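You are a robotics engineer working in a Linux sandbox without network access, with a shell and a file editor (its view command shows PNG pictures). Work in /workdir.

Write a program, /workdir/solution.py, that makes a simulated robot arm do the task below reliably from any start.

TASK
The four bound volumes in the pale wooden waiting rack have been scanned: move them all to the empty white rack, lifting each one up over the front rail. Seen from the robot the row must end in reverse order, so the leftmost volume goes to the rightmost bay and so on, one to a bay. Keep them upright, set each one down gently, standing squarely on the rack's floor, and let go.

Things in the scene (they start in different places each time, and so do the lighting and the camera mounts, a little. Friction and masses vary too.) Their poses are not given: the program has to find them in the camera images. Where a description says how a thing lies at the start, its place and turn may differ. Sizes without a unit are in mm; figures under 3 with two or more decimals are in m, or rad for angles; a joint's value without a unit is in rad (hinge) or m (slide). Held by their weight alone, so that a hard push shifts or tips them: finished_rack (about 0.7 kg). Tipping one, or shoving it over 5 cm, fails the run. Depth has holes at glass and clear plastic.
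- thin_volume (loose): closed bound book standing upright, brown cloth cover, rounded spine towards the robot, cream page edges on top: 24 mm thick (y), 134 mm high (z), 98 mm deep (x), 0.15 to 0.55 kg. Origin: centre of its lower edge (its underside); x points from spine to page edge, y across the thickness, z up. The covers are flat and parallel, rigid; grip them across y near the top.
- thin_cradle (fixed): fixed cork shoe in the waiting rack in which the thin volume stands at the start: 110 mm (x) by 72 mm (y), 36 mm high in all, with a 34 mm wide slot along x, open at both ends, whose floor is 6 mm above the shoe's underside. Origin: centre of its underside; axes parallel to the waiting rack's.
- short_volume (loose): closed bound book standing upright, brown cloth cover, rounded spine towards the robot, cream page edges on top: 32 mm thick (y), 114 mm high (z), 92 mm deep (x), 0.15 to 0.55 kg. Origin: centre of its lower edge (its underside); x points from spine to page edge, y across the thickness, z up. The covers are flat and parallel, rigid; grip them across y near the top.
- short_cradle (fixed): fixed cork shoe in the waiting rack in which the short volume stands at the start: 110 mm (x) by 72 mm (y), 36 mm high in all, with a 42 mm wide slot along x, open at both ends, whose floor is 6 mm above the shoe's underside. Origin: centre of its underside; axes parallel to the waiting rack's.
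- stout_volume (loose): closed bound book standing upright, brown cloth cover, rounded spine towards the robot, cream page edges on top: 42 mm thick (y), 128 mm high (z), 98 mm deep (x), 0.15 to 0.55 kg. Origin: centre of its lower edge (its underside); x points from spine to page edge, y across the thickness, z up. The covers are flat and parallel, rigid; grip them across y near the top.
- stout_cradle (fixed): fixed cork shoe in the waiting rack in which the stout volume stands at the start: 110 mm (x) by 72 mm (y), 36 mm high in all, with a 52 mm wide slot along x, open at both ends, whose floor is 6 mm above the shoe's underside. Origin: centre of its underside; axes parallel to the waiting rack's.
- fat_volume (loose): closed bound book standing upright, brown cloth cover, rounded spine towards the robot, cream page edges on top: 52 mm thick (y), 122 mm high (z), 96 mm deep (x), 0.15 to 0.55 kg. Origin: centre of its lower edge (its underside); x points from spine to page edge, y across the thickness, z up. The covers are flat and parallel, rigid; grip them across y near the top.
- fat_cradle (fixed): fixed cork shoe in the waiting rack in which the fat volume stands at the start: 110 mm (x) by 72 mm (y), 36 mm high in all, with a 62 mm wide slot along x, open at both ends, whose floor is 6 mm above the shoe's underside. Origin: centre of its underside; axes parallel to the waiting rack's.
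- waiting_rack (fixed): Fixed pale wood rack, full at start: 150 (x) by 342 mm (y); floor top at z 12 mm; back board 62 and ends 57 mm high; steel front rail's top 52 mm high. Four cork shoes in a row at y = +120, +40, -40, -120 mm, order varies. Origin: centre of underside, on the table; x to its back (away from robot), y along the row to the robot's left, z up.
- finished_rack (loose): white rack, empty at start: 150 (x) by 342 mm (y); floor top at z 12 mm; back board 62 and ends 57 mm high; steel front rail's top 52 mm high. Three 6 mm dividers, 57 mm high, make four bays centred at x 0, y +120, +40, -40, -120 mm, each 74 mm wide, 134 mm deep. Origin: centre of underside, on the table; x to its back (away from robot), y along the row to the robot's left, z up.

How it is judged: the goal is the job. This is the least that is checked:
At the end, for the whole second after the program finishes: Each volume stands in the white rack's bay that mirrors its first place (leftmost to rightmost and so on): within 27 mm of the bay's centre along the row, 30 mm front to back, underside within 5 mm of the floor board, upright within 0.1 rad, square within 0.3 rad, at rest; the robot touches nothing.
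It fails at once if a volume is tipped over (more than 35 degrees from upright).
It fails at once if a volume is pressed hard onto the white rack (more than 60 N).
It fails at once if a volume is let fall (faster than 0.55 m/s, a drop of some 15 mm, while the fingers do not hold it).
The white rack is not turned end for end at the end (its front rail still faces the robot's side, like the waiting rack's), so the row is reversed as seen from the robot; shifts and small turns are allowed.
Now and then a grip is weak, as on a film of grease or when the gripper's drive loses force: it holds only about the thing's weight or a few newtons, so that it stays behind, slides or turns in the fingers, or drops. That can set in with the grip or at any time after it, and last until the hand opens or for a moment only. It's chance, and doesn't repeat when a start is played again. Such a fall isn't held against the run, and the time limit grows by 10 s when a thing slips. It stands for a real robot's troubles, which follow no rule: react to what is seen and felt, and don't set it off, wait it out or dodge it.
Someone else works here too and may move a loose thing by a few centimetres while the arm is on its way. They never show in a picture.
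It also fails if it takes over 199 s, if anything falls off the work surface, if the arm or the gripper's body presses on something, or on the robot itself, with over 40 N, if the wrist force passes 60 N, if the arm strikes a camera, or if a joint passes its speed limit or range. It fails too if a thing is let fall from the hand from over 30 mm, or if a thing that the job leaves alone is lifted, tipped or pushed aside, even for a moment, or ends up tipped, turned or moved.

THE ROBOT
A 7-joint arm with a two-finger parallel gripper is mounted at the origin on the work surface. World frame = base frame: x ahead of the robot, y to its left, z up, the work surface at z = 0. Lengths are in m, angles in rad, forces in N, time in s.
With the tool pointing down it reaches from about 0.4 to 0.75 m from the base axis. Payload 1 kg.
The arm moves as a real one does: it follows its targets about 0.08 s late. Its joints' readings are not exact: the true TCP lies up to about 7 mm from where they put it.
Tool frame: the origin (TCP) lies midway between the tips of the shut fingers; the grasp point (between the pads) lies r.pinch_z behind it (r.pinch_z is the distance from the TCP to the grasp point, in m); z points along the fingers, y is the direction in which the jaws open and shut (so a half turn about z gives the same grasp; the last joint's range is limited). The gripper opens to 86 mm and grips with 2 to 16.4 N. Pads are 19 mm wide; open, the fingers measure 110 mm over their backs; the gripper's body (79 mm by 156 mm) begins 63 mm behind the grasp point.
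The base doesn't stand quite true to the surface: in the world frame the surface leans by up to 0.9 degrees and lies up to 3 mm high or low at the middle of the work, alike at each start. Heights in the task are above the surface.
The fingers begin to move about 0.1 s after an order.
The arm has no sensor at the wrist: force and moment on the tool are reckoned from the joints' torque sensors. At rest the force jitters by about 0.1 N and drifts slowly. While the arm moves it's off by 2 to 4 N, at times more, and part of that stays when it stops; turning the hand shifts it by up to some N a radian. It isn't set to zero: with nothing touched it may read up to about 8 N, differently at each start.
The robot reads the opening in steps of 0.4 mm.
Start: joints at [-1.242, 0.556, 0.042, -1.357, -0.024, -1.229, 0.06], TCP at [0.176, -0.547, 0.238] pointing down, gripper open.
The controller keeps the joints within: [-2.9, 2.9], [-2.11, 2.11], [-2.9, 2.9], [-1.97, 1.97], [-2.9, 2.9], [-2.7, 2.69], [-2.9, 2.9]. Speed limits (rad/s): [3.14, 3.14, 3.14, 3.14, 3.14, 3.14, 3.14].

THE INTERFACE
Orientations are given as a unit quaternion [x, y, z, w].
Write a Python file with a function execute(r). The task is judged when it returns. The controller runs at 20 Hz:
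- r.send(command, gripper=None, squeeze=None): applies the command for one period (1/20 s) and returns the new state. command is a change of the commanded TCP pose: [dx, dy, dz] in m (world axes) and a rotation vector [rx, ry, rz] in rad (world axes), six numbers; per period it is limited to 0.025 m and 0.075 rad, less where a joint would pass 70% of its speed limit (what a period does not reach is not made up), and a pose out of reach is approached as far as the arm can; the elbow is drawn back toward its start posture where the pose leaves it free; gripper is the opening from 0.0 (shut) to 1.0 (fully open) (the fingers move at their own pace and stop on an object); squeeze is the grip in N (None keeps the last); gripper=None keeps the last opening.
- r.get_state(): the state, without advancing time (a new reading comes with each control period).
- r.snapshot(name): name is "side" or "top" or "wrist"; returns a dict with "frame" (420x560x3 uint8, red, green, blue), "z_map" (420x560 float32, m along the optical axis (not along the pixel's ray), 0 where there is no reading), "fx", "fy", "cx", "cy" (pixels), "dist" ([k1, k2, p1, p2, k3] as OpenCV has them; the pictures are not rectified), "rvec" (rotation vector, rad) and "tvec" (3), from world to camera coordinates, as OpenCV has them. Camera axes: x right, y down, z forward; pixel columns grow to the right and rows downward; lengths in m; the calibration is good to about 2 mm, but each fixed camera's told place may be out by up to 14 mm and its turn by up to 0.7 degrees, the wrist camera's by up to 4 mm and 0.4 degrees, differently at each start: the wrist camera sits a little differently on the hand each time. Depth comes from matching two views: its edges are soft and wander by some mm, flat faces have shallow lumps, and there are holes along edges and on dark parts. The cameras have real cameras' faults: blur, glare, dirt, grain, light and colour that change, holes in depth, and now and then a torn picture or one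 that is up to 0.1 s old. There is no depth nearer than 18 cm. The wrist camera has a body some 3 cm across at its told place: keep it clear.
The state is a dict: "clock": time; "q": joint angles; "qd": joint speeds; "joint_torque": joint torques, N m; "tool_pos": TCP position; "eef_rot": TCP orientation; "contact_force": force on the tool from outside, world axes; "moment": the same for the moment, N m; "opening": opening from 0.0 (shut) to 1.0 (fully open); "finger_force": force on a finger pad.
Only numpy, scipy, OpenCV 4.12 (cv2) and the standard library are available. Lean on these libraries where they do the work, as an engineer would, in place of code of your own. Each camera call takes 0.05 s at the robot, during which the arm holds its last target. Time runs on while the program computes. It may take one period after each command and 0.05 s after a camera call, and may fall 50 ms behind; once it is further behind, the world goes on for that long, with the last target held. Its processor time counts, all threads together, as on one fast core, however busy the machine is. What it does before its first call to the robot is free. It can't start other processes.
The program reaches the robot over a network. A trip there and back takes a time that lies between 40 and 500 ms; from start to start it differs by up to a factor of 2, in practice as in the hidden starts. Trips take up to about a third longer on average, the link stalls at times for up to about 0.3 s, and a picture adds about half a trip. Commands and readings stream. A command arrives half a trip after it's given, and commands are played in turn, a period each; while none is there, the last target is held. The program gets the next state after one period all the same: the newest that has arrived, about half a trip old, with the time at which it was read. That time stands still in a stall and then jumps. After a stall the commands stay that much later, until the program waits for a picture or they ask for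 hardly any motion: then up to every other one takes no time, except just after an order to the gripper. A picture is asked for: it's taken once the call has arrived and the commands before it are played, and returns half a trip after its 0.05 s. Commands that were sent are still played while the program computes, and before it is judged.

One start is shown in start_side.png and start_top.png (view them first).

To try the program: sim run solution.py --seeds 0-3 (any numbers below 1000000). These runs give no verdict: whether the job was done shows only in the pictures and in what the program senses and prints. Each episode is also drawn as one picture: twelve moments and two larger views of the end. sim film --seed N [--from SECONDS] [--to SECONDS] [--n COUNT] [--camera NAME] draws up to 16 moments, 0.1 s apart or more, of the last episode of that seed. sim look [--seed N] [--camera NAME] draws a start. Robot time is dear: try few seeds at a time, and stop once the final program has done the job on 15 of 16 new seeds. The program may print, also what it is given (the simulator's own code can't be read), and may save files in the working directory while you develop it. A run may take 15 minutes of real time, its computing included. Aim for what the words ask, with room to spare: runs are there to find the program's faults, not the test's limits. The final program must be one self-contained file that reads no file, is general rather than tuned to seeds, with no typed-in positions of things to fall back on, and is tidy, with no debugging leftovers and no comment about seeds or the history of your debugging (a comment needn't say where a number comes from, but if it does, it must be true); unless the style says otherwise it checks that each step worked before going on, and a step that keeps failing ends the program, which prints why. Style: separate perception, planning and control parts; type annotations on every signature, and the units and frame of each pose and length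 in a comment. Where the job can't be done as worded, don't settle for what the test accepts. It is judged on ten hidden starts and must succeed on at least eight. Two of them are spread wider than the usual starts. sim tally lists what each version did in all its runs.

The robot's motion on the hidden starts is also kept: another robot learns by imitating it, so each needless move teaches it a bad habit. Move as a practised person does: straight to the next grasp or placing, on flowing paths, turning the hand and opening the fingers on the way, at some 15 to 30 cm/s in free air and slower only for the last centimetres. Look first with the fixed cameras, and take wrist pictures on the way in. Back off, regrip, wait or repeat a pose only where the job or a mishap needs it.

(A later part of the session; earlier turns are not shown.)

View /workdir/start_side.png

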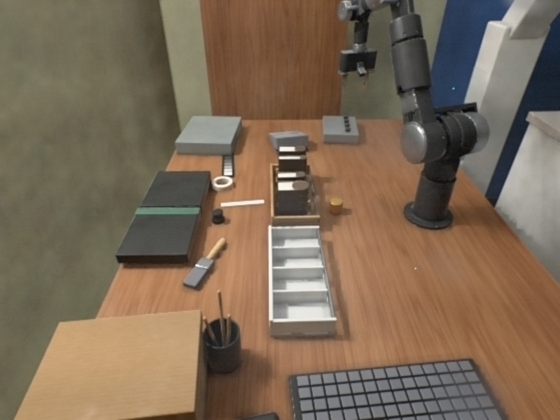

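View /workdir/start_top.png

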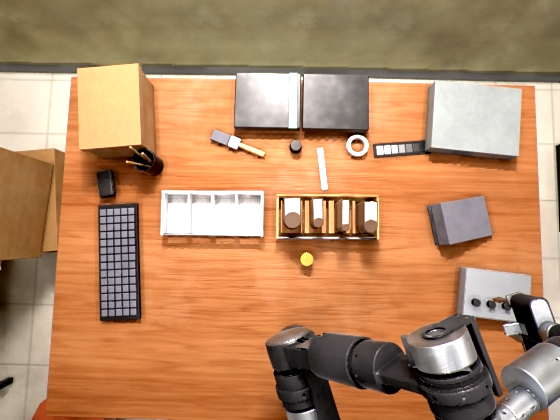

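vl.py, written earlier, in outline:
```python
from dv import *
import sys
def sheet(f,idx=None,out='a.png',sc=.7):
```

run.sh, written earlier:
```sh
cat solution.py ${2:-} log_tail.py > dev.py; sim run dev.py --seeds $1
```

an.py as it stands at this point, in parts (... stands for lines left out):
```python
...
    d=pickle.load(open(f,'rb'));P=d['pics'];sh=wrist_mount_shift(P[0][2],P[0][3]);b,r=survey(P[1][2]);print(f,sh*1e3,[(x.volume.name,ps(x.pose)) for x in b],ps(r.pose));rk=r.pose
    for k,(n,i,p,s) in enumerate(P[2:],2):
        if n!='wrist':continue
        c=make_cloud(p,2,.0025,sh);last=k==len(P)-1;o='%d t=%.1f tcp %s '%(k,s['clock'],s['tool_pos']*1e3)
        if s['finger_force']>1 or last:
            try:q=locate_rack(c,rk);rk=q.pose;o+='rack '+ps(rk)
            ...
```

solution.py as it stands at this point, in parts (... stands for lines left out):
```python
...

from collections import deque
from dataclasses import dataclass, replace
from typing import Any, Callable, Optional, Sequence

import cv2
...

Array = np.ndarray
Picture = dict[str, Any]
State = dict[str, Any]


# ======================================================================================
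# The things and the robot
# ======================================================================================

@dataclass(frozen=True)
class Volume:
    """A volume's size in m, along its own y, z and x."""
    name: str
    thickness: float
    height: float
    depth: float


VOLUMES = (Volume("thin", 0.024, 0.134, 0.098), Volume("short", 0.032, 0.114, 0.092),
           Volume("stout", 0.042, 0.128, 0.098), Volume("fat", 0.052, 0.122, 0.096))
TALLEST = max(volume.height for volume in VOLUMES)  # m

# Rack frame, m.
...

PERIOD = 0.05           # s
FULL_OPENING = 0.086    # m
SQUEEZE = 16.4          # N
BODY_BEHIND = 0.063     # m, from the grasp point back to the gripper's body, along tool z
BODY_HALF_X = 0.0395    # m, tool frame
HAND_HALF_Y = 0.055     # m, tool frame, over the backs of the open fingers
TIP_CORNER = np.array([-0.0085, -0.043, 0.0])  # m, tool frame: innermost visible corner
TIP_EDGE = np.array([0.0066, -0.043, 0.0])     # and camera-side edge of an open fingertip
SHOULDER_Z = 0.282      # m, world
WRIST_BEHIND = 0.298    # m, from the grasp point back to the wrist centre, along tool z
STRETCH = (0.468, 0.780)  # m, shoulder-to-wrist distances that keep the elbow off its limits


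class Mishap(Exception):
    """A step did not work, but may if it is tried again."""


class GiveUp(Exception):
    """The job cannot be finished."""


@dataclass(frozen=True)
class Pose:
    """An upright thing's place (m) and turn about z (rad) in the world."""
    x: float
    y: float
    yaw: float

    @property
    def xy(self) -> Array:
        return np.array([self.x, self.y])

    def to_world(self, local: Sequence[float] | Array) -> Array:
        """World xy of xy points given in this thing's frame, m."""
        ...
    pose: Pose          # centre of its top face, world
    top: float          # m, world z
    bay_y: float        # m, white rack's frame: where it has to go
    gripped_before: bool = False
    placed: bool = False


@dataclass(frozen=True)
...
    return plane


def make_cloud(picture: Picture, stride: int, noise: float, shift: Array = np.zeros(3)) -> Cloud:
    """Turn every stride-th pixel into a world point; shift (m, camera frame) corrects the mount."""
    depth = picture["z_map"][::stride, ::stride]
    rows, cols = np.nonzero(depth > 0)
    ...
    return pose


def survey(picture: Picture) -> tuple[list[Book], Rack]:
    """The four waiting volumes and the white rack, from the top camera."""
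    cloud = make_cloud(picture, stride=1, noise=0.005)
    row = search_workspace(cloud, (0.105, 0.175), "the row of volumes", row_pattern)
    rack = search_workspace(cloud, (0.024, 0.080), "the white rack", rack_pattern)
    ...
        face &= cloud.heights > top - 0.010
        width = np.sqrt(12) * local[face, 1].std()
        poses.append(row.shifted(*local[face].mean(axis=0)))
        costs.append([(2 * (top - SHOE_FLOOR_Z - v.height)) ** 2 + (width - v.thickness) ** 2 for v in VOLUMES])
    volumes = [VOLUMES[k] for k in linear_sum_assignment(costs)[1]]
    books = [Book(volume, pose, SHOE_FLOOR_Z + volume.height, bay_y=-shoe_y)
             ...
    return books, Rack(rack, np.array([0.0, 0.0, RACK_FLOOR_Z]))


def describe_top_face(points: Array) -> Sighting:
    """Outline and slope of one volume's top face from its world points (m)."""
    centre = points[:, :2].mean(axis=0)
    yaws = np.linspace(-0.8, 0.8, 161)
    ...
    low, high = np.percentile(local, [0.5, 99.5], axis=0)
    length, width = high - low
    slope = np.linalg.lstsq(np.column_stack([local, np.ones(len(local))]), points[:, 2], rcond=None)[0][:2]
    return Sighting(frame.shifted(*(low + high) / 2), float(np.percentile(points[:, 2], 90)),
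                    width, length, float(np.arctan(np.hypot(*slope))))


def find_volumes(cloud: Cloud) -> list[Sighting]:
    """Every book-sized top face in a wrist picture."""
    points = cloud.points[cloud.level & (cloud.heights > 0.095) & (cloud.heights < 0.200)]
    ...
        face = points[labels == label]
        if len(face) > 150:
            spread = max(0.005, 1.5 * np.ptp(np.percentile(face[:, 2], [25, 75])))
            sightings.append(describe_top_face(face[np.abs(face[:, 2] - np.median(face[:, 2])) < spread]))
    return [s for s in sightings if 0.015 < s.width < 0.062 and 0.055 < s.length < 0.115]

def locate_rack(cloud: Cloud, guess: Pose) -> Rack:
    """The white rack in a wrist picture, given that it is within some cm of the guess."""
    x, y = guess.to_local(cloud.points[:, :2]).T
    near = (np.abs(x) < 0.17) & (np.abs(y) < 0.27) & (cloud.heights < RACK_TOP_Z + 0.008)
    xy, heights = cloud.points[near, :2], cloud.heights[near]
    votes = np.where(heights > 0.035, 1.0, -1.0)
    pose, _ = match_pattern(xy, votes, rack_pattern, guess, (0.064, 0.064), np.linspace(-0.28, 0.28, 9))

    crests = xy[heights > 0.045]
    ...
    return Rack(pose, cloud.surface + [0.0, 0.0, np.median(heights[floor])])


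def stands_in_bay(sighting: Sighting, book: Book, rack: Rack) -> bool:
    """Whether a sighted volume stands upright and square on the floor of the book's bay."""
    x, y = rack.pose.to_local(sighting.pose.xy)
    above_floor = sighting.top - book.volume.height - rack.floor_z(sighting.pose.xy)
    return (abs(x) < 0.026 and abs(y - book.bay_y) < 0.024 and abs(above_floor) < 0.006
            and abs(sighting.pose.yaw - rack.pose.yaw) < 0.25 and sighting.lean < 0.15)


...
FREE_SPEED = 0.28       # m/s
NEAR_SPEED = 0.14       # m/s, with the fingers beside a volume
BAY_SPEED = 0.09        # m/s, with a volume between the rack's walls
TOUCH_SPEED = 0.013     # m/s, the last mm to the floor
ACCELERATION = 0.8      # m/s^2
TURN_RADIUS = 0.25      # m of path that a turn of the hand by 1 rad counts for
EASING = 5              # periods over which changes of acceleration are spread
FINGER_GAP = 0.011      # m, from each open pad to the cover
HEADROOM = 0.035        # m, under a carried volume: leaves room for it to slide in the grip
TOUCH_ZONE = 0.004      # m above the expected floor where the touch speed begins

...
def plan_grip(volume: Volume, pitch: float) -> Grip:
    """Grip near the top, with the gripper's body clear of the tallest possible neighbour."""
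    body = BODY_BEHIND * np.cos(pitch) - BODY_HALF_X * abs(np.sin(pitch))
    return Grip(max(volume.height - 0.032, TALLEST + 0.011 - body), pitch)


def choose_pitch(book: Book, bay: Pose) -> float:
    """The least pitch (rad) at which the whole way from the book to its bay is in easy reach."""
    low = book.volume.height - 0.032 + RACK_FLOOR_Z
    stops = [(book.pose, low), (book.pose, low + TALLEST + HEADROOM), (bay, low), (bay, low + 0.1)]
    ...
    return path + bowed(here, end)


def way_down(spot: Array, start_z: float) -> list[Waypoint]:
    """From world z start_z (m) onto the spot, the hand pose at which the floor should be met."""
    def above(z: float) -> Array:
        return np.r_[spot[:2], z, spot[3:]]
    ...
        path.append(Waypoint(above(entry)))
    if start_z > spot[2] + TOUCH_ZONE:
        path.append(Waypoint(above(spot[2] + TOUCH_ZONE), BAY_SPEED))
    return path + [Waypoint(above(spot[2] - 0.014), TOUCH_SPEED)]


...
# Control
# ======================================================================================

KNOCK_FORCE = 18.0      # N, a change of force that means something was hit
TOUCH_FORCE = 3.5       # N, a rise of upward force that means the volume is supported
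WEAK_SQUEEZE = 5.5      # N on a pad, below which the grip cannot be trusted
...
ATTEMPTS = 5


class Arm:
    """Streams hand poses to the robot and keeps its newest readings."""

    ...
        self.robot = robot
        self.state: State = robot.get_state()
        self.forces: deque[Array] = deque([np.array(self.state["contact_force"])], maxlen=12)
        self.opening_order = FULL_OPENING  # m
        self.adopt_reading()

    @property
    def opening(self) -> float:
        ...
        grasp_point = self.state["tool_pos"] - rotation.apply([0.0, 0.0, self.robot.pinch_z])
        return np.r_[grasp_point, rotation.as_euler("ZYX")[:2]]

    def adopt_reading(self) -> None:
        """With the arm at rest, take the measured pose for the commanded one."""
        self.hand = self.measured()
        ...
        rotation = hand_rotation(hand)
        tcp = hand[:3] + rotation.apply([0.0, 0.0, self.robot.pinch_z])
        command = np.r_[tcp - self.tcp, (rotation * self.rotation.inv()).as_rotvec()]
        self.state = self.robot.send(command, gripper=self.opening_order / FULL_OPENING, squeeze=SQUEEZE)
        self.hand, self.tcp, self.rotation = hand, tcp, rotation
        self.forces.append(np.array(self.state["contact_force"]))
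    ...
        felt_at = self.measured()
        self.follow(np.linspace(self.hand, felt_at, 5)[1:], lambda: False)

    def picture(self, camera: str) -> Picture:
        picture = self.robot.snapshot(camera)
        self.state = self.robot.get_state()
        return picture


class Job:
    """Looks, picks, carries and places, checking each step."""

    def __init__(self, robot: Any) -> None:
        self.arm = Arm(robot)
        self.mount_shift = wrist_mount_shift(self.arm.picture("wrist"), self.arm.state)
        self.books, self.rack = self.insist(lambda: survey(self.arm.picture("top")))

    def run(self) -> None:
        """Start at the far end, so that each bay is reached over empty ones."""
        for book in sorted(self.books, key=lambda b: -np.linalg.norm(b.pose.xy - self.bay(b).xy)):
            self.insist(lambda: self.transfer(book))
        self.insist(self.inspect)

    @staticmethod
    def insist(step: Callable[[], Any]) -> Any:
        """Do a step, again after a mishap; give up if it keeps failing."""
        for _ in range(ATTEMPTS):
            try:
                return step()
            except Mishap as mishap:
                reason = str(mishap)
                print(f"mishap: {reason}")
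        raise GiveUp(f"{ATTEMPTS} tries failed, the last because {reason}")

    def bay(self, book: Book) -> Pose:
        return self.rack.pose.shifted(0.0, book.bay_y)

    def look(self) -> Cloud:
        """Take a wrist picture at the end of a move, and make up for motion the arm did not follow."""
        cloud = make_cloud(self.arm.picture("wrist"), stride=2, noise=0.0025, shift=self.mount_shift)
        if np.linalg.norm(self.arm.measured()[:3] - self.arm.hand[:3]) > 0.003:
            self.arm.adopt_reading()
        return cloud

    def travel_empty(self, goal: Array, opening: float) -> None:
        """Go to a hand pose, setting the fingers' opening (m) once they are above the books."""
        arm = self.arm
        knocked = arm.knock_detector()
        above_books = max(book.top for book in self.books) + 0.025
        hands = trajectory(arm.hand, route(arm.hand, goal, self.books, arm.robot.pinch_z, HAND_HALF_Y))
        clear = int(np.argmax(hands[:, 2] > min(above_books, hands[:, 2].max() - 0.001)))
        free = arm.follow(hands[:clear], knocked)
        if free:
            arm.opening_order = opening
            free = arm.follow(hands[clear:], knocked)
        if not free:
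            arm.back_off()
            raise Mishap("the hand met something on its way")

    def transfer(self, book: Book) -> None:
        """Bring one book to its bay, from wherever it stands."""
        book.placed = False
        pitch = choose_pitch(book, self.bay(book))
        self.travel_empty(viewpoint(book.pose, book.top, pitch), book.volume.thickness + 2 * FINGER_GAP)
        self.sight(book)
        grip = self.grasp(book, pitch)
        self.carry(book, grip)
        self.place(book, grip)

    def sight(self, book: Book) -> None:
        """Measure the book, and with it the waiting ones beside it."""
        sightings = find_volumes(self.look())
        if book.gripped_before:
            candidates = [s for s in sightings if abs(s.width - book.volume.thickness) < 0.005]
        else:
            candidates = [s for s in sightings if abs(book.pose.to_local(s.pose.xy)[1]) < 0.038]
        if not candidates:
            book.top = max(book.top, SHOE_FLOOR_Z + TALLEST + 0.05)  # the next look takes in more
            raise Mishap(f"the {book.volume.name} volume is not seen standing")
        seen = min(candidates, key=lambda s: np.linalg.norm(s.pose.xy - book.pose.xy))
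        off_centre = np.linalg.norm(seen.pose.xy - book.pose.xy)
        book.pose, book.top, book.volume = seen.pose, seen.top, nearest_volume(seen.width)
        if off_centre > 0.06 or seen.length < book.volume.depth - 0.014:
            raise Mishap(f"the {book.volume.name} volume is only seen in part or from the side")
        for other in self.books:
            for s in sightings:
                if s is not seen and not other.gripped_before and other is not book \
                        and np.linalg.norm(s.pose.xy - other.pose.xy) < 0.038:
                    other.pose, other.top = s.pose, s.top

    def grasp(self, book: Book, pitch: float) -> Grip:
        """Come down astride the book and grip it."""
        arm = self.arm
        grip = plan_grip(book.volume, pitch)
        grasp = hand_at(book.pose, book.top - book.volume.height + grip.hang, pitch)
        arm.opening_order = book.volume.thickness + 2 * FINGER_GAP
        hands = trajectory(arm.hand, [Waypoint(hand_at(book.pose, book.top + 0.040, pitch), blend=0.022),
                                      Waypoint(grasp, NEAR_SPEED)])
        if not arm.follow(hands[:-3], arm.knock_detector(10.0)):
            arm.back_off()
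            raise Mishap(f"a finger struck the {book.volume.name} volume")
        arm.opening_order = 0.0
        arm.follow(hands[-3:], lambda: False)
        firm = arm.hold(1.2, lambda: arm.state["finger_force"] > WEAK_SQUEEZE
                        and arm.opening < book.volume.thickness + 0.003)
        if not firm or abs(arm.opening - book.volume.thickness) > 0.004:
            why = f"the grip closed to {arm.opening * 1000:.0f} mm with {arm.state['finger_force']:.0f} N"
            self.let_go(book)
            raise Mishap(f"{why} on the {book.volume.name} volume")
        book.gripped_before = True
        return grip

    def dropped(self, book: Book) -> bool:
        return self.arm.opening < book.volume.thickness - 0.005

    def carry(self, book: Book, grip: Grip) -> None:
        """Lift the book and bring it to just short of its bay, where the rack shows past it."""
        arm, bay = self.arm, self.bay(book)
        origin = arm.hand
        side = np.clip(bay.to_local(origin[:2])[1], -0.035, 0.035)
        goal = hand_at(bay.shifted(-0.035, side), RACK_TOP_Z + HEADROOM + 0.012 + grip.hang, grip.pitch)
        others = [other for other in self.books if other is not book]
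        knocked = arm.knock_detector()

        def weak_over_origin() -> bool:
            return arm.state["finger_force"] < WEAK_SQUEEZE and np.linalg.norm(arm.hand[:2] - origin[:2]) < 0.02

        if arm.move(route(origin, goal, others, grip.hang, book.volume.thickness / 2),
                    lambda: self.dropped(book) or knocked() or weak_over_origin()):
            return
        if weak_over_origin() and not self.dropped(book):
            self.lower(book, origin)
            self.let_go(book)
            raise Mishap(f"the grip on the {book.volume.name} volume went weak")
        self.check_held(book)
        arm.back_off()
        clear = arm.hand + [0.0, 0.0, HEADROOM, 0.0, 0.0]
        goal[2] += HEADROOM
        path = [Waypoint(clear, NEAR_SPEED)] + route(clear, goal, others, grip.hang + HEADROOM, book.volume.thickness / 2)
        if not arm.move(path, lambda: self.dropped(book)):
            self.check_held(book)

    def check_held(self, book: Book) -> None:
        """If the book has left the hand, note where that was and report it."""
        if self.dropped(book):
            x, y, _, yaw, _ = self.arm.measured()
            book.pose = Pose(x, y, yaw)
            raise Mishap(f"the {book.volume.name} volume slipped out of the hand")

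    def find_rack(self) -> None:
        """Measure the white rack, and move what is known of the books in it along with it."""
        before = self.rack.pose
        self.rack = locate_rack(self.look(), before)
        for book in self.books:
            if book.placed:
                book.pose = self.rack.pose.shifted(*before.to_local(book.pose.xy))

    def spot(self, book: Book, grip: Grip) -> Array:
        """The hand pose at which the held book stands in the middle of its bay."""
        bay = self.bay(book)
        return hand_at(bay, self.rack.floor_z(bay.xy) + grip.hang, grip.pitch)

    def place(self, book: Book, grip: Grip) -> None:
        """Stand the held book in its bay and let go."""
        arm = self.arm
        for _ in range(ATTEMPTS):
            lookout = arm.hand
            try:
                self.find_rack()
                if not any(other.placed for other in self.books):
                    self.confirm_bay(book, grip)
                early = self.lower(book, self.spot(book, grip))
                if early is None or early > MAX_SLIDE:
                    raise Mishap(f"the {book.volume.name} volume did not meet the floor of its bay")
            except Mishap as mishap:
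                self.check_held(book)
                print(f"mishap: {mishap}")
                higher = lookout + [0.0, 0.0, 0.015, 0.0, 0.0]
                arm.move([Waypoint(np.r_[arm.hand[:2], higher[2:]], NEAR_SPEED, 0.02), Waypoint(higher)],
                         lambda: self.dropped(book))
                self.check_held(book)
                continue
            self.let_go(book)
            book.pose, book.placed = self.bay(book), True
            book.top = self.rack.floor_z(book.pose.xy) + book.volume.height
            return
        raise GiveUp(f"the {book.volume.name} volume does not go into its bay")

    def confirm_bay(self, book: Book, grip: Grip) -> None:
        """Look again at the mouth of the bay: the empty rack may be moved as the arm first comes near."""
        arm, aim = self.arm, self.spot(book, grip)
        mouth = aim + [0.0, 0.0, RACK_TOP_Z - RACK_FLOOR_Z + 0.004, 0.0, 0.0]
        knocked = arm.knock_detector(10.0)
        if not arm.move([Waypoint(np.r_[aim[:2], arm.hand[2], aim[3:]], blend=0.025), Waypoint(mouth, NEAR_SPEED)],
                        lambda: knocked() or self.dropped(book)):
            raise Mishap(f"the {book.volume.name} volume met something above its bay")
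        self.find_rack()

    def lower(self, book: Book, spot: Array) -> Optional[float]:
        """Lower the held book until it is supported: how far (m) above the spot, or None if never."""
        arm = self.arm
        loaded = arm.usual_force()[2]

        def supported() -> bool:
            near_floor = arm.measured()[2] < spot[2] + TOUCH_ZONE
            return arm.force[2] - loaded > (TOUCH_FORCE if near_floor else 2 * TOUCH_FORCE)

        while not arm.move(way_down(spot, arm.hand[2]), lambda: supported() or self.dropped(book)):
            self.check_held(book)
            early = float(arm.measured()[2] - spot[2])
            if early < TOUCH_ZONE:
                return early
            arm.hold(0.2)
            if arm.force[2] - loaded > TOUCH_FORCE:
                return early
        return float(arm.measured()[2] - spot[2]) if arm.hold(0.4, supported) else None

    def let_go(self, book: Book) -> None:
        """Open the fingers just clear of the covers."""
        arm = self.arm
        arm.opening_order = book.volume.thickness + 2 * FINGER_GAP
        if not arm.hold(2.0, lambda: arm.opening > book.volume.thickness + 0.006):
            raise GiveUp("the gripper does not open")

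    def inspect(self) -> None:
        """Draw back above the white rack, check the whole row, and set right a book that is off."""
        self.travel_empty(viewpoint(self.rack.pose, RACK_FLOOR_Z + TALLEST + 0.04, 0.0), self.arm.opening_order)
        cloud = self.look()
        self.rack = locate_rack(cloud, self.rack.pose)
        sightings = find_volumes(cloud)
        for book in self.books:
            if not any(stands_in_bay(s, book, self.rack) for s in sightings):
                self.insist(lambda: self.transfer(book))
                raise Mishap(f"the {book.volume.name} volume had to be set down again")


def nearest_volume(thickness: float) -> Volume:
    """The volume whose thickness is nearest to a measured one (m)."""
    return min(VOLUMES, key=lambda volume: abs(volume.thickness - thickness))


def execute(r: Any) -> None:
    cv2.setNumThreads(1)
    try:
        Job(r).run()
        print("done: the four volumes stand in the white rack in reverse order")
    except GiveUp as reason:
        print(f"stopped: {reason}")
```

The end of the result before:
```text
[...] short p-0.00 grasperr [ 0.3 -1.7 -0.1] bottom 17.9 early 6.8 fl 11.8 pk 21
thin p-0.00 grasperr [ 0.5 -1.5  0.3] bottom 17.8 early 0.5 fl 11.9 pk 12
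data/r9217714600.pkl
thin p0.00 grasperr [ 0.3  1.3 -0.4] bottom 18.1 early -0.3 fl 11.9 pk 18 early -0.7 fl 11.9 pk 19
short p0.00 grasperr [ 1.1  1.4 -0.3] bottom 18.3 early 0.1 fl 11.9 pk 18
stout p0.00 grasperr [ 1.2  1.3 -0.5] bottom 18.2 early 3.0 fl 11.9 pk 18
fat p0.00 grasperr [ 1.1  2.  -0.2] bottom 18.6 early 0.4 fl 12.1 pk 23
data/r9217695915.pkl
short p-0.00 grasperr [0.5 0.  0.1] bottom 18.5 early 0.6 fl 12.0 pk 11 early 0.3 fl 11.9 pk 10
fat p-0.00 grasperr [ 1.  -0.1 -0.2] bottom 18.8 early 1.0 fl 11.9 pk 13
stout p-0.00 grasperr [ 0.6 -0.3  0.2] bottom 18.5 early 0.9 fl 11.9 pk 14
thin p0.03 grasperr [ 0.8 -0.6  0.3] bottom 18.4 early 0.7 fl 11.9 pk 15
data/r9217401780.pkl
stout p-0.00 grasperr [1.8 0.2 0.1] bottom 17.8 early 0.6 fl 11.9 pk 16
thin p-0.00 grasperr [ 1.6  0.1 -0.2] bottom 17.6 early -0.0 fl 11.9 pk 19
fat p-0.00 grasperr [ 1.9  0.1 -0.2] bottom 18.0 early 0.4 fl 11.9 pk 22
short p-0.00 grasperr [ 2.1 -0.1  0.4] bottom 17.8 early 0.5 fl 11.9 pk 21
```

```bash
cd /workdir; python3 -c "
from vl import *
ims=[]
for f,ks in(('data/r9217830468.pkl',(3,6,8,10)),('data/r9217814165.pkl',(3,6,8,10)),('data/r9217714600.pkl',(3,6,8,10))):
    P=pickle.load(open(f,'rb'))['pics'];ims.append(np.hstack([P[k][2]['frame'][100:,100:460,::-1] for k in ks]))
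cv2.imwrite('a.png',np.vstack(ims));plot('data/r9217814165.pkl','b.png',14,30)"
```

View /workdir/a.png

View /workdir/b.png

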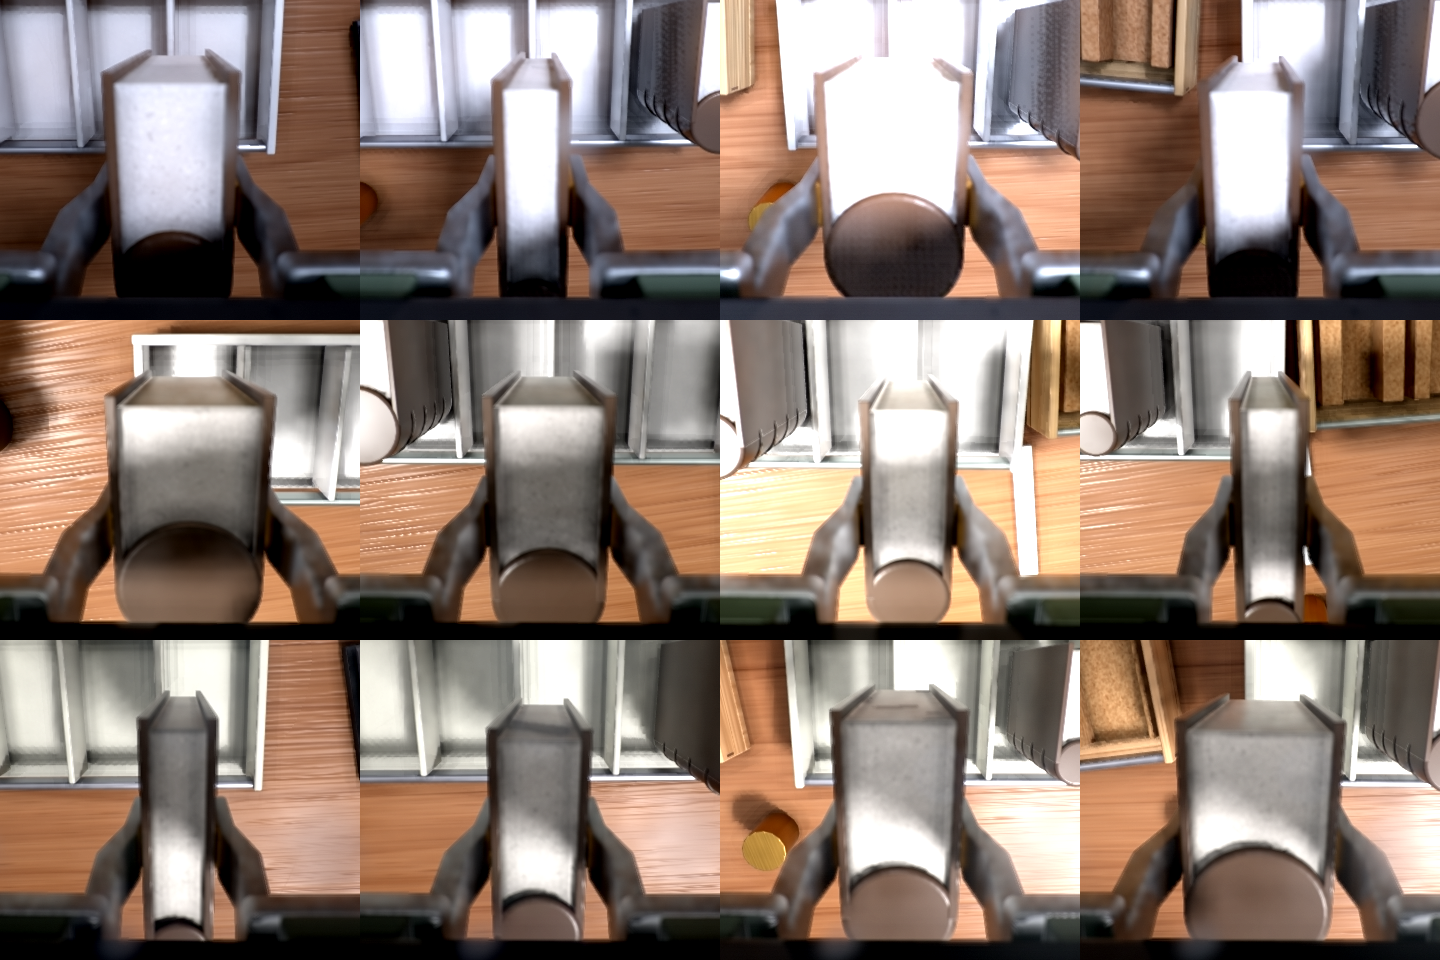

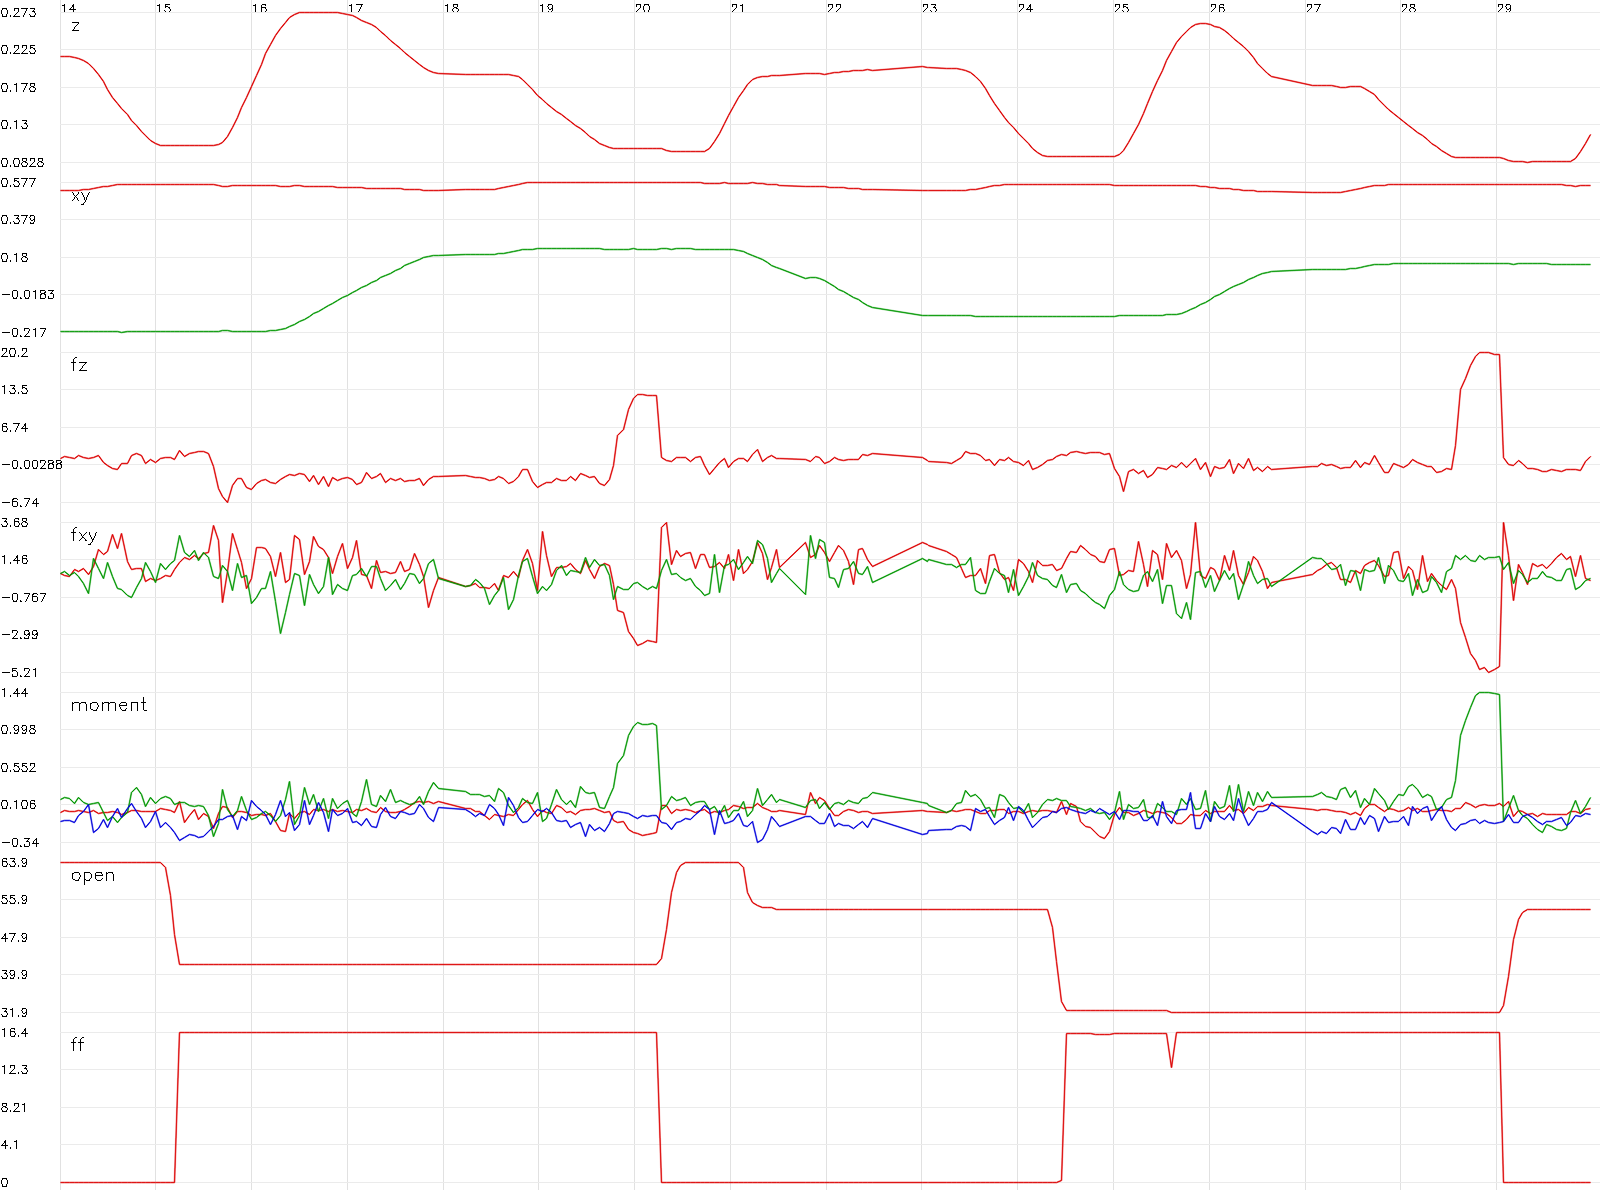

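```bash
cd /workdir; python3 - <<'E'
s=open('solution.py').read()
def rep(a,b):
    global s
    assert s.count(a)==1,a
    s=s.replace(a,b)
def between(a,b,new):
    global s
    i=s.index(a);j=s.index(b,i) if b else len(s);s=s[:i]+new+s[j:]
rep("STRETCH = (0.468, 0.780)","STRETCH = (0.472, 0.780)")
rep("SQUEEZE = 16.4          # N\n","")
rep('''    gripped_before: bool = False
    placed: bool = False
''','''    handled: bool = False   # it has been gripped, so it may be anywhere
    placed: bool = False
    poor_views: int = 0     # wrist pictures in a row that did not show it well
''')
between("@dataclass(frozen=True)\nclass Sighting","@dataclass(frozen=True)\nclass Cloud",'''@dataclass(frozen=True)
class Sighting:
    """The top face of a standing volume, as the wrist camera sees it."""
    pose: Pose      # centre, world
    top: float      # m, world z
    height: float   # m, above the work surface
    width: float    # m, along its y
    length: float   # m, along its x
    slope: Array    # rise of the face along its x and its y, m per m


''')
rep("def make_cloud(picture: Picture, stride: int, noise: float, shift: Array = np.zeros(3)) -> Cloud:","def make_cloud(picture: Picture, stride: int, noise: float, shift: Array) -> Cloud:")
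rep('''"""Turn every stride-th pixel into a world point; shift (m, camera frame) corrects the mount."""''','''"""Turn every stride-th pixel into a world point.

    noise (m) is the camera's depth scatter; shift (m, camera frame) corrects its mount.
    """''')
rep("stride=1, noise=0.005)","stride=1, noise=0.005, shift=np.zeros(3))")
rep('''def survey(picture''','''def mismatch(volume: Volume, width: float, height: float) -> float:
    """How ill a volume in its shoe fits a top face of this width and height above the surface (m)."""
    return (width - volume.thickness) ** 2 + (2 * (height - SHOE_FLOOR_Z - volume.height)) ** 2


def survey(picture''')
rep("[(2 * (top - SHOE_FLOOR_Z - v.height)) ** 2 + (width - v.thickness) ** 2 for v in VOLUMES]","[mismatch(volume, width, top) for volume in VOLUMES]")
rep("def describe_top_face(points: Array) -> Sighting:","def describe_top_face(points: Array, surface: Array) -> Sighting:")
rep('''from its world points (m)."""''','''from its world points (m) and the surface's plane."""''')
between("    return Sighting(frame.shifted","def find_volumes",'''    top = float(np.percentile(points[:, 2], 90))
    return Sighting(frame.shifted(*(low + high) / 2), top, top - centre @ surface[:2] - surface[2], width, length, slope)


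''')
rep('''            sightings.append(describe_top_face(face[np.abs(face[:, 2] - np.median(face[:, 2])) < spread]))''','''            face = face[np.abs(face[:, 2] - np.median(face[:, 2])) < spread]
            sightings.append(describe_top_face(face, cloud.surface))''')
rep("(np.abs(x) < 0.17) & (np.abs(y) < 0.27)","(np.abs(x) < 0.18) & (np.abs(y) < 0.28)")
rep("(0.064, 0.064)","(0.072, 0.072)")
rep("sighting.lean < 0.15)","np.hypot(*sighting.slope) < 0.15)")
rep('''def stands_in_bay(''','''def recognise(book: Book, books: Sequence[Book], sightings: Sequence[Sighting]) -> Optional[Sighting]:
    """The sighting that shows a book: the one in its shoe or, once handled, the nearest like it."""
    if book.handled:
        taken = [other.pose.xy for other in books if other is not book]
        fitting = [s for s in sightings if abs(s.width - book.volume.thickness) < 0.007
                   and all(np.linalg.norm(s.pose.xy - xy) > 0.02 for xy in taken)]
    else:
        fitting = [s for s in sightings if np.all(np.abs(book.pose.to_local(s.pose.xy)) < (0.065, 0.039))]
    return min(fitting, key=lambda s: np.linalg.norm(s.pose.xy - book.pose.xy), default=None)


def stands_in_bay(''')
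rep("TOUCH_SPEED = 0.013","TOUCH_SPEED = 0.011")
rep("FINGER_GAP = 0.011      # m, from each open pad to the cover\n","GRIP_DEPTH = 0.032      # m, from a volume's top down to the grasp point\nFINGER_GAP = 0.011      # m, from each pad to the cover on the way in\nRELEASE_GAP = 0.007     # m, the same on the way out\n")
s=s.replace("volume.height - 0.032","volume.height - GRIP_DEPTH")
rep('''def choose_pitch(''','''def plan_grasp(seen: Sighting, volume: Volume, grip: Grip) -> tuple[list[Waypoint], float]:
    """The way down astride a sighted volume and the opening (m) for it, allowing for a sideways lean."""
    lean = seen.slope[1] * 0.7 * GRIP_DEPTH if abs(seen.slope[1]) > 0.1 else 0.0
    pose = seen.pose.shifted(0.0, lean)
    path = [Waypoint(hand_at(pose, seen.top + 0.040, grip.pitch), blend=0.022),
            Waypoint(hand_at(pose, seen.top - volume.height + grip.hang, grip.pitch), NEAR_SPEED)]
    return path, min(volume.thickness + 2 * (FINGER_GAP + abs(lean)), FULL_OPENING)


def choose_pitch(''')
rep('''def way_down(spot: Array, start_z: float) -> list[Waypoint]:
    """From world z start_z (m) onto the spot, the hand pose at which the floor should be met."""''','''def way_down(spot: Array, start_z: float, beyond: float) -> list[Waypoint]:
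    """From world z start_z (m) to the hand pose at which the floor should be met, and beyond (m) it."""''')
rep("above(spot[2] - 0.014)","above(spot[2] - beyond)")
between("KNOCK_FORCE = ","class Arm:",'''SQUEEZE = 16.4          # N
SOFT_SQUEEZE = 10.0     # N, just above the floor: the pads slide before the volume presses hard
WEAK_SQUEEZE = 5.5      # N on a pad, below which the grip cannot be trusted
KNOCK_FORCE = 18.0      # N, a change of force that means something was hit in free air
GRAZE_FORCE = 10.0      # N, the same on the slower way in
TOUCH_FORCE = 3.5       # N, a rise of upward force that means the volume is supported
MAX_SLIDE = 0.030       # m: a volume met higher than this is on a wall, not low in the grip
ATTEMPTS = 5


''')
rep("        self.opening_order = FULL_OPENING  # m\n","        self.opening_order = FULL_OPENING  # m\n        self.squeeze_order = SQUEEZE       # N\n")
rep("FULL_OPENING, squeeze=SQUEEZE)","FULL_OPENING, squeeze=self.squeeze_order)")
rep('''    def adopt_reading(self)''','''    def at_rest(self) -> bool:
        return bool(np.abs(self.state["qd"]).max() < 0.03)

    def adopt_reading(self)''')
between("    def picture(self",None,'''    def picture(self, camera: str) -> Picture:
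        picture = self.robot.snapshot(camera)
        self.state = self.robot.get_state()
        return picture

    def catch_up(self) -> None:
        """At the end of a move, allow for whatever part of it the arm did not follow."""
        if np.linalg.norm(self.measured()[:3] - self.hand[:3]) > 0.003:
            if not self.at_rest():
                self.hold(0.6, self.at_rest)
            self.adopt_reading()

    def let_go(self, thickness: float) -> None:
        """Open the fingers just clear of a thing of this thickness (m)."""
        self.opening_order, self.squeeze_order = min(thickness + 2 * RELEASE_GAP, FULL_OPENING), SQUEEZE
        if not self.hold(2.0, lambda: self.opening > self.opening_order - 1.3 * RELEASE_GAP):
            raise GiveUp("the gripper does not open")
        self.forces = deque([self.force], maxlen=self.forces.maxlen)


def insist(step: Callable[[], Result]) -> Result:
    """Do a step, again after a mishap; give up if it keeps failing."""
    reason = ""
    for _ in range(ATTEMPTS):
        try:
            return step()
        except Mishap as mishap:
            reason = str(mishap)
            print(f"mishap: {reason}")
    raise GiveUp(f"{ATTEMPTS} tries failed, the last because {reason}")


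class Job:
    """Looks, picks, carries and places, checking each step."""

    def __init__(self, robot: Any) -> None:
        self.arm = Arm(robot)
        self.mount_shift = wrist_mount_shift(self.arm.picture("wrist"), self.arm.state)
        self.books, self.rack = insist(lambda: survey(self.arm.picture("top")))
        self.survey_corrected = False

    def run(self) -> None:
        """Start at the far end, so that each bay is reached over empty ones."""
        for book in sorted(self.books, key=lambda b: -np.linalg.norm(b.pose.xy - self.bay(b).xy)):
            insist(partial(self.transfer, book))
        insist(self.inspect)

    def transfer(self, book: Book) -> bool:
        """Bring one book to its bay from wherever it stands; False if it proves to be there already."""
        view = viewpoint(book.pose, book.top + 0.025 * book.poor_views, choose_pitch(book, self.bay(book)))
        self.travel_empty(view, book.volume.thickness + 2 * FINGER_GAP)
        seen = self.sight(book)
        book.placed = book.handled and stands_in_bay(seen, book, self.rack)
        if book.placed:
            return False
        grip = plan_grip(book.volume, choose_pitch(book, self.bay(book)))
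        self.grasp(book, seen, grip)
        self.carry(book, grip)
        self.place(book, grip)
        return True

    def inspect(self) -> None:
        """Draw back above the white rack, check the whole row, and set right a book that is off."""
        self.travel_empty(viewpoint(self.rack.pose, RACK_FLOOR_Z + TALLEST + 0.04, 0.0), self.arm.opening_order)
        sightings = find_volumes(self.find_rack())
        for book in self.books:
            if not any(stands_in_bay(s, book, self.rack) for s in sightings) and insist(partial(self.transfer, book)):
                raise Mishap(f"the {book.volume.name} volume had to be set down again")

    # ---- keeping track of things -----------------------------------------------------

    def bay(self, book: Book) -> Pose:
        """The centre of the book's bay in the world."""
        return self.rack.pose.shifted(0.0, book.bay_y)

    def spot(self, book: Book, grip: Grip) -> Array:
        """The hand pose at which the held book stands in the middle of its bay."""
        bay = self.bay(book)
        return hand_at(bay, self.rack.floor_z(bay.xy) + grip.hang, grip.pitch)

    def look(self) -> Cloud:
        """Take a wrist picture at the end of a move."""
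        picture = self.arm.picture("wrist")
        self.arm.catch_up()
        return make_cloud(picture, stride=2, noise=0.0025, shift=self.mount_shift)

    def sight(self, book: Book) -> Sighting:
        """Measure a book, and with it the waiting ones beside it."""
        sightings = find_volumes(self.look())
        seen = recognise(book, self.books, sightings)
        book.poor_views += 1
        if seen is None:
            raise Mishap(f"the {book.volume.name} volume is not seen standing")
        offset = seen.pose.xy - book.pose.xy  # m, world
        if not self.survey_corrected:
            self.correct_survey(offset)
        if not book.handled:
            book.volume = min(VOLUMES, key=lambda volume: mismatch(volume, seen.width, seen.height))
        book.pose, book.top = seen.pose, seen.top
        if book.poor_views < 3 and (np.linalg.norm(offset) > 0.06 or seen.length < book.volume.depth - 0.018):
            raise Mishap(f"the {book.volume.name} volume is seen only in part or from the side")
        book.poor_views = 0
        for other in self.books:
            neighbour = None if other.handled else recognise(other, self.books, sightings)
            if neighbour is not None:
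                other.pose, other.top = neighbour.pose, neighbour.top
        return seen

    def correct_survey(self, offset: Array) -> None:
        """Move all that the top camera found by its error (m, world xy), as the wrist camera shows it."""
        for book in self.books:
            book.pose = Pose(*(book.pose.xy + offset), book.pose.yaw)
        self.rack = replace(self.rack, pose=Pose(*(self.rack.pose.xy + offset), self.rack.pose.yaw))
        self.survey_corrected = True

    def find_rack(self) -> Cloud:
        """Measure the white rack, and move what is known of the books in it along with it."""
        cloud, before = self.look(), self.rack.pose
        self.rack = locate_rack(cloud, before)
        for book in self.books:
            if book.placed:
                book.pose = self.rack.pose.shifted(*before.to_local(book.pose.xy))
        return cloud

    def dropped(self, book: Book) -> bool:
        return self.arm.opening < book.volume.thickness - 0.005

    def check_held(self, book: Book) -> None:
        """If the book has left the hand, note where that was and report it."""
        if self.dropped(book):
            x, y, _, yaw, _ = self.arm.measured()
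            book.pose = Pose(x, y, yaw)
            raise Slipped(f"the {book.volume.name} volume slipped out of the hand")

    # ---- moving ----------------------------------------------------------------------

    def travel_empty(self, goal: Array, opening: float) -> None:
        """Go to a hand pose, setting the fingers' opening (m) once they are above the books."""
        arm = self.arm
        knocked = arm.knock_detector()
        hands = trajectory(arm.hand, route(arm.hand, goal, self.books, arm.robot.pinch_z, HAND_HALF_Y))
        above_books = min(max(book.top for book in self.books) + 0.025, hands[:, 2].max() - 0.001)
        clear = int(np.argmax(hands[:, 2] > above_books))
        free = arm.follow(hands[:clear], knocked)
        if free:
            arm.opening_order, arm.squeeze_order = opening, SQUEEZE
            free = arm.follow(hands[clear:], knocked)
        if not free:
            arm.back_off()
            raise Mishap("the hand met something on its way")

    def grasp(self, book: Book, seen: Sighting, grip: Grip) -> None:
        """Come down astride the book and grip it; the fingers start as the hand settles."""
        arm, volume = self.arm, book.volume
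        path, arm.opening_order = plan_grasp(seen, volume, grip)
        hands = trajectory(arm.hand, path)
        if not arm.follow(hands[:-3], arm.knock_detector(GRAZE_FORCE)):
            arm.back_off()
            raise Mishap(f"a finger struck the {volume.name} volume")
        arm.opening_order = 0.0
        arm.follow(hands[-3:], lambda: False)
        play = 0.004 + 0.03 * abs(seen.slope[1])  # m: a leaning book holds the pads further apart
        if not arm.hold(1.5, lambda: arm.state["finger_force"] > WEAK_SQUEEZE
                        and abs(arm.opening - volume.thickness) < play):
            felt = f"{arm.opening * 1000:.0f} mm and {arm.state['finger_force']:.0f} N"
            arm.let_go(max(volume.thickness, arm.opening))
            raise Mishap(f"the grip on the {volume.name} volume came to {felt}")
        book.handled = True

    def carry(self, book: Book, grip: Grip) -> None:
        """Lift the book and bring it to just short of its bay, where the rack shows past it."""
        arm, bay = self.arm, self.bay(book)
        origin = arm.hand
        side = np.clip(bay.to_local(origin[:2])[1], -0.035, 0.035)
        goal = hand_at(bay.shifted(-0.035, side), RACK_TOP_Z + HEADROOM + 0.012 + grip.hang, grip.pitch)
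        others = [other for other in self.books if other is not book]
        knocked = arm.knock_detector()

        def weak_while_lifting() -> bool:
            return arm.state["finger_force"] < WEAK_SQUEEZE and np.linalg.norm(arm.hand[:2] - origin[:2]) < 0.02

        if arm.move(route(origin, goal, others, grip.hang, book.volume.thickness / 2),
                    lambda: self.dropped(book) or knocked() or weak_while_lifting()):
            return
        self.check_held(book)
        if weak_while_lifting():
            self.lower(book, origin, beyond=0.002)
            arm.let_go(book.volume.thickness)
            raise Mishap(f"the grip on the {book.volume.name} volume went weak")
        print(f"mishap: the {book.volume.name} volume met something on its way")
        arm.back_off()
        higher = arm.hand + [0.0, 0.0, HEADROOM, 0.0, 0.0]
        onward = route(higher, goal, others, grip.hang + HEADROOM, book.volume.thickness / 2)
        free = arm.move([Waypoint(higher, NEAR_SPEED)] + onward, lambda: self.dropped(book))
        if not free:
            self.check_held(book)

    def place(self, book: Book, grip: Grip) -> None:
        """Stand the held book in its bay and let go; if that fails, look again from a little higher."""
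        arm, lookout = self.arm, self.arm.hand
        for attempt in range(ATTEMPTS):
            try:
                self.find_rack()
                self.check_held(book)
                if not any(other.placed for other in self.books):
                    self.confirm_bay(book, grip)
                # A book that has landed on a wall may have been pushed up between the pads.
                early = self.lower(book, self.spot(book, grip), beyond=0.007 if attempt == 0 else 0.030)
                if early < MAX_SLIDE:
                    break
                raise Mishap(f"the {book.volume.name} volume came down on a wall")
            except Slipped:
                raise
            except Mishap as mishap:
                print(f"mishap: {mishap}")
            arm.squeeze_order = SQUEEZE
            lookout = lookout + [0.0, 0.0, 0.015, 0.0, 0.0]
            arm.move([Waypoint(np.r_[arm.hand[:2], lookout[2:]], NEAR_SPEED, 0.02), Waypoint(lookout)],
                     partial(self.dropped, book))
            self.check_held(book)
        else:
            raise GiveUp(f"the {book.volume.name} volume does not go into its bay")
        arm.let_go(book.volume.thickness)
        book.pose, book.placed = self.bay(book), True
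        book.top = self.rack.floor_z(book.pose.xy) + book.volume.height

    def confirm_bay(self, book: Book, grip: Grip) -> None:
        """Look again at the mouth of the bay: the empty rack may be moved as the arm first comes near."""
        arm, aim = self.arm, self.spot(book, grip)
        over = np.r_[aim[:2], arm.hand[2], aim[3:]]
        mouth = aim + [0.0, 0.0, RACK_TOP_Z - RACK_FLOOR_Z + 0.003, 0.0, 0.0]
        knocked = arm.knock_detector(GRAZE_FORCE)
        free = arm.move([Waypoint(over, blend=0.025), Waypoint(mouth, NEAR_SPEED)],
                        lambda: knocked() or self.dropped(book))
        self.check_held(book)
        if not free:
            raise Mishap(f"the {book.volume.name} volume met something above its bay")
        try:
            self.find_rack()
        except Mishap as mishap:
            print(f"keeping to the last look: {mishap}")

    def lower(self, book: Book, spot: Array, beyond: float) -> float:
        """Lower the held book until it is supported, to at most beyond (m) below the spot (a hand pose).

        Returns how far (m) above the spot that was. A weak grip passes on no force: the
        book then slides to the floor, and the hand goes the whole way.
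        """
        arm = self.arm
        loaded = arm.usual_force()[2]  # N

        def supported() -> bool:
            near_floor = arm.measured()[2] < spot[2] + TOUCH_ZONE
            return arm.force[2] - loaded > (TOUCH_FORCE if near_floor else 2 * TOUCH_FORCE)

        while True:
            for hand in trajectory(arm.hand, way_down(spot, arm.hand[2], beyond)):
                arm.squeeze_order = SOFT_SQUEEZE if hand[2] < spot[2] + MAX_SLIDE else SQUEEZE
                arm.step(hand)
                self.check_held(book)
                if supported():
                    break
            else:
                return -beyond
            early = float(arm.measured()[2] - spot[2])
            if early < TOUCH_ZONE:
                return early
            arm.hold(0.2)  # higher up, a jolt of the arm can feel like a touch
            if arm.force[2] - loaded > TOUCH_FORCE:
                return early


def execute(r: Any) -> None:
    cv2.setNumThreads(1)
    try:
        Job(r).run()
        print("done: the four volumes stand in the white rack in reverse order")
    except GiveUp as reason:
        print(f"stopped: {reason}")
''')
rep("from typing import Any, Callable, Optional, Sequence","from functools import partial\nfrom typing import Any, Callable, Optional, Sequence, TypeVar")
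rep("State = dict[str, Any]\n",'State = dict[str, Any]\nResult = TypeVar("Result")\n')
rep('''class GiveUp(''','''class Slipped(Mishap):
    """The held volume has left the hand."""


class GiveUp(''')
open('solution.py','w').write(s)
E
sed -i 's/make_cloud(p,2,.0025,sh)/make_cloud(p,2,.0025,sh)/; s/x\.lean)/np.hypot(*x.slope))/' an.py
cat > inj.py <<'E'


# ---- fault injection (development only) ----
_plain = execute
class _Weak:
    """plan: grip number -> (periods after the grip is felt, duration in periods, squeeze)"""
    def __init__(s, r, plan): s.r=r; s.pinch_z=r.pinch_z; s.plan=plan; s.n=0; s.k=None; s.get_state=r.get_state; s.snapshot=r.snapshot; s.ff=0
    def send(s, c, gripper=None, squeeze=None):
        if gripper>0: s.k=None
        elif s.k is None and s.ff>5: s.k=0; s.n+=1
        if s.k is not None:
            s.k+=1
            if s.n in s.plan:
                a,d,q=s.plan[s.n]
                if a<=s.k<a+d:
                    squeeze=q
                    if s.k==a: print('inject',s.n,s.plan[s.n],round(s.r.get_state()['clock'],1))
        st=s.r.send(c, gripper=gripper, squeeze=squeeze); s.ff=st['finger_force']; return st
def execute(r):
    _plain(_Weak(r, {1:(1,999,2.),3:(8,999,2.),5:(14,2,2.),6:(45,999,2.),7:(75,999,2.)}))
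E
bash run.sh 16-18 inj.py
```

```text
seed 16: ran (57.37 s, 0.18 s of it while the program computed)
  peaks (forces smoothed over 0.04 s; joint_speed as a share of its limit): {'wrist_N': 10.66, 'joint_speed': 0.22}; upsets: ['finished_rack was moved 20 mm at 11.2 s']
  printed:
    inject 1 (1, 999, 2.0) 4.3
    mishap: the grip on the thin volume went weak
    inject 3 (8, 999, 2.0) 20.4
    mishap: the grip on the short volume went weak
    inject 5 (14, 2, 2.0) 35.9
    mishap: the grip on the fat volume went weak
    inject 6 (45, 999, 2.0) 43.6
    done: the four volumes stand in the white rack in reverse order
    log /workdir/data/r9218267940.pkl
seed 17: ran (74.23 s, 0.11 s of it while the program computed)
  peaks (forces smoothed over 0.04 s; joint_speed as a share of its limit): {'wrist_N': 46.02, 'joint_speed': 0.31}
  printed:
    inject 1 (1, 999, 2.0) 6.5
    mishap: the grip on the thin volume went weak
    inject 3 (8, 999, 2.0) 22.5
    mishap: the grip on the short volume went weak
    inject 5 (14, 2, 2.0) 37.9
    mishap: the grip on the stout volume went weak
    inject 6 (45, 999, 2.0) 45.5
    mishap: the stout volume slipped out of the hand
    mishap: the stout volume is not seen standing
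    mishap: the stout volume came down on a wall
    inject 7 (75, 999, 2.0) 53.9
    mishap: the stout volume slipped out of the hand
    mishap: the short volume is not seen standing
    mishap: a finger struck the short volume
    mishap: the hand met something on its way
    mishap: the grip on the short volume came to 51 mm and 30 N
    mishap: the hand met something on its way
    stopped: 5 tries failed, the last because the hand met something on its way
    log /workdir/data/r9218342359.pkl
seed 18: ran (51.95 s, 0.19 s of it while the program computed)
  peaks (forces smoothed over 0.04 s; joint_speed as a share of its limit): {'wrist_N': 10.82, 'joint_speed': 0.25}; upsets: ['finished_rack was moved 35 mm at 12.7 s']
  printed:
    inject 1 (1, 999, 2.0) 4.8
    mishap: the grip on the stout volume went weak
    inject 3 (8, 999, 2.0) 21.8
    mishap: the fat volume slipped out of the hand
    inject 5 (14, 2, 2.0) 35.8
    inject 6 (45, 999, 2.0) 46.8
    done: the four volumes stand in the white rack in reverse order
    log /workdir/data/r9218260810.pkl
seed 16 drawn, picture: /workdir/pics/film_23_16.png
seed 17 drawn, picture: /workdir/pics/film_23_17.png
seed 18 drawn, picture: /workdir/pics/film_23_18.png
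3 run
```

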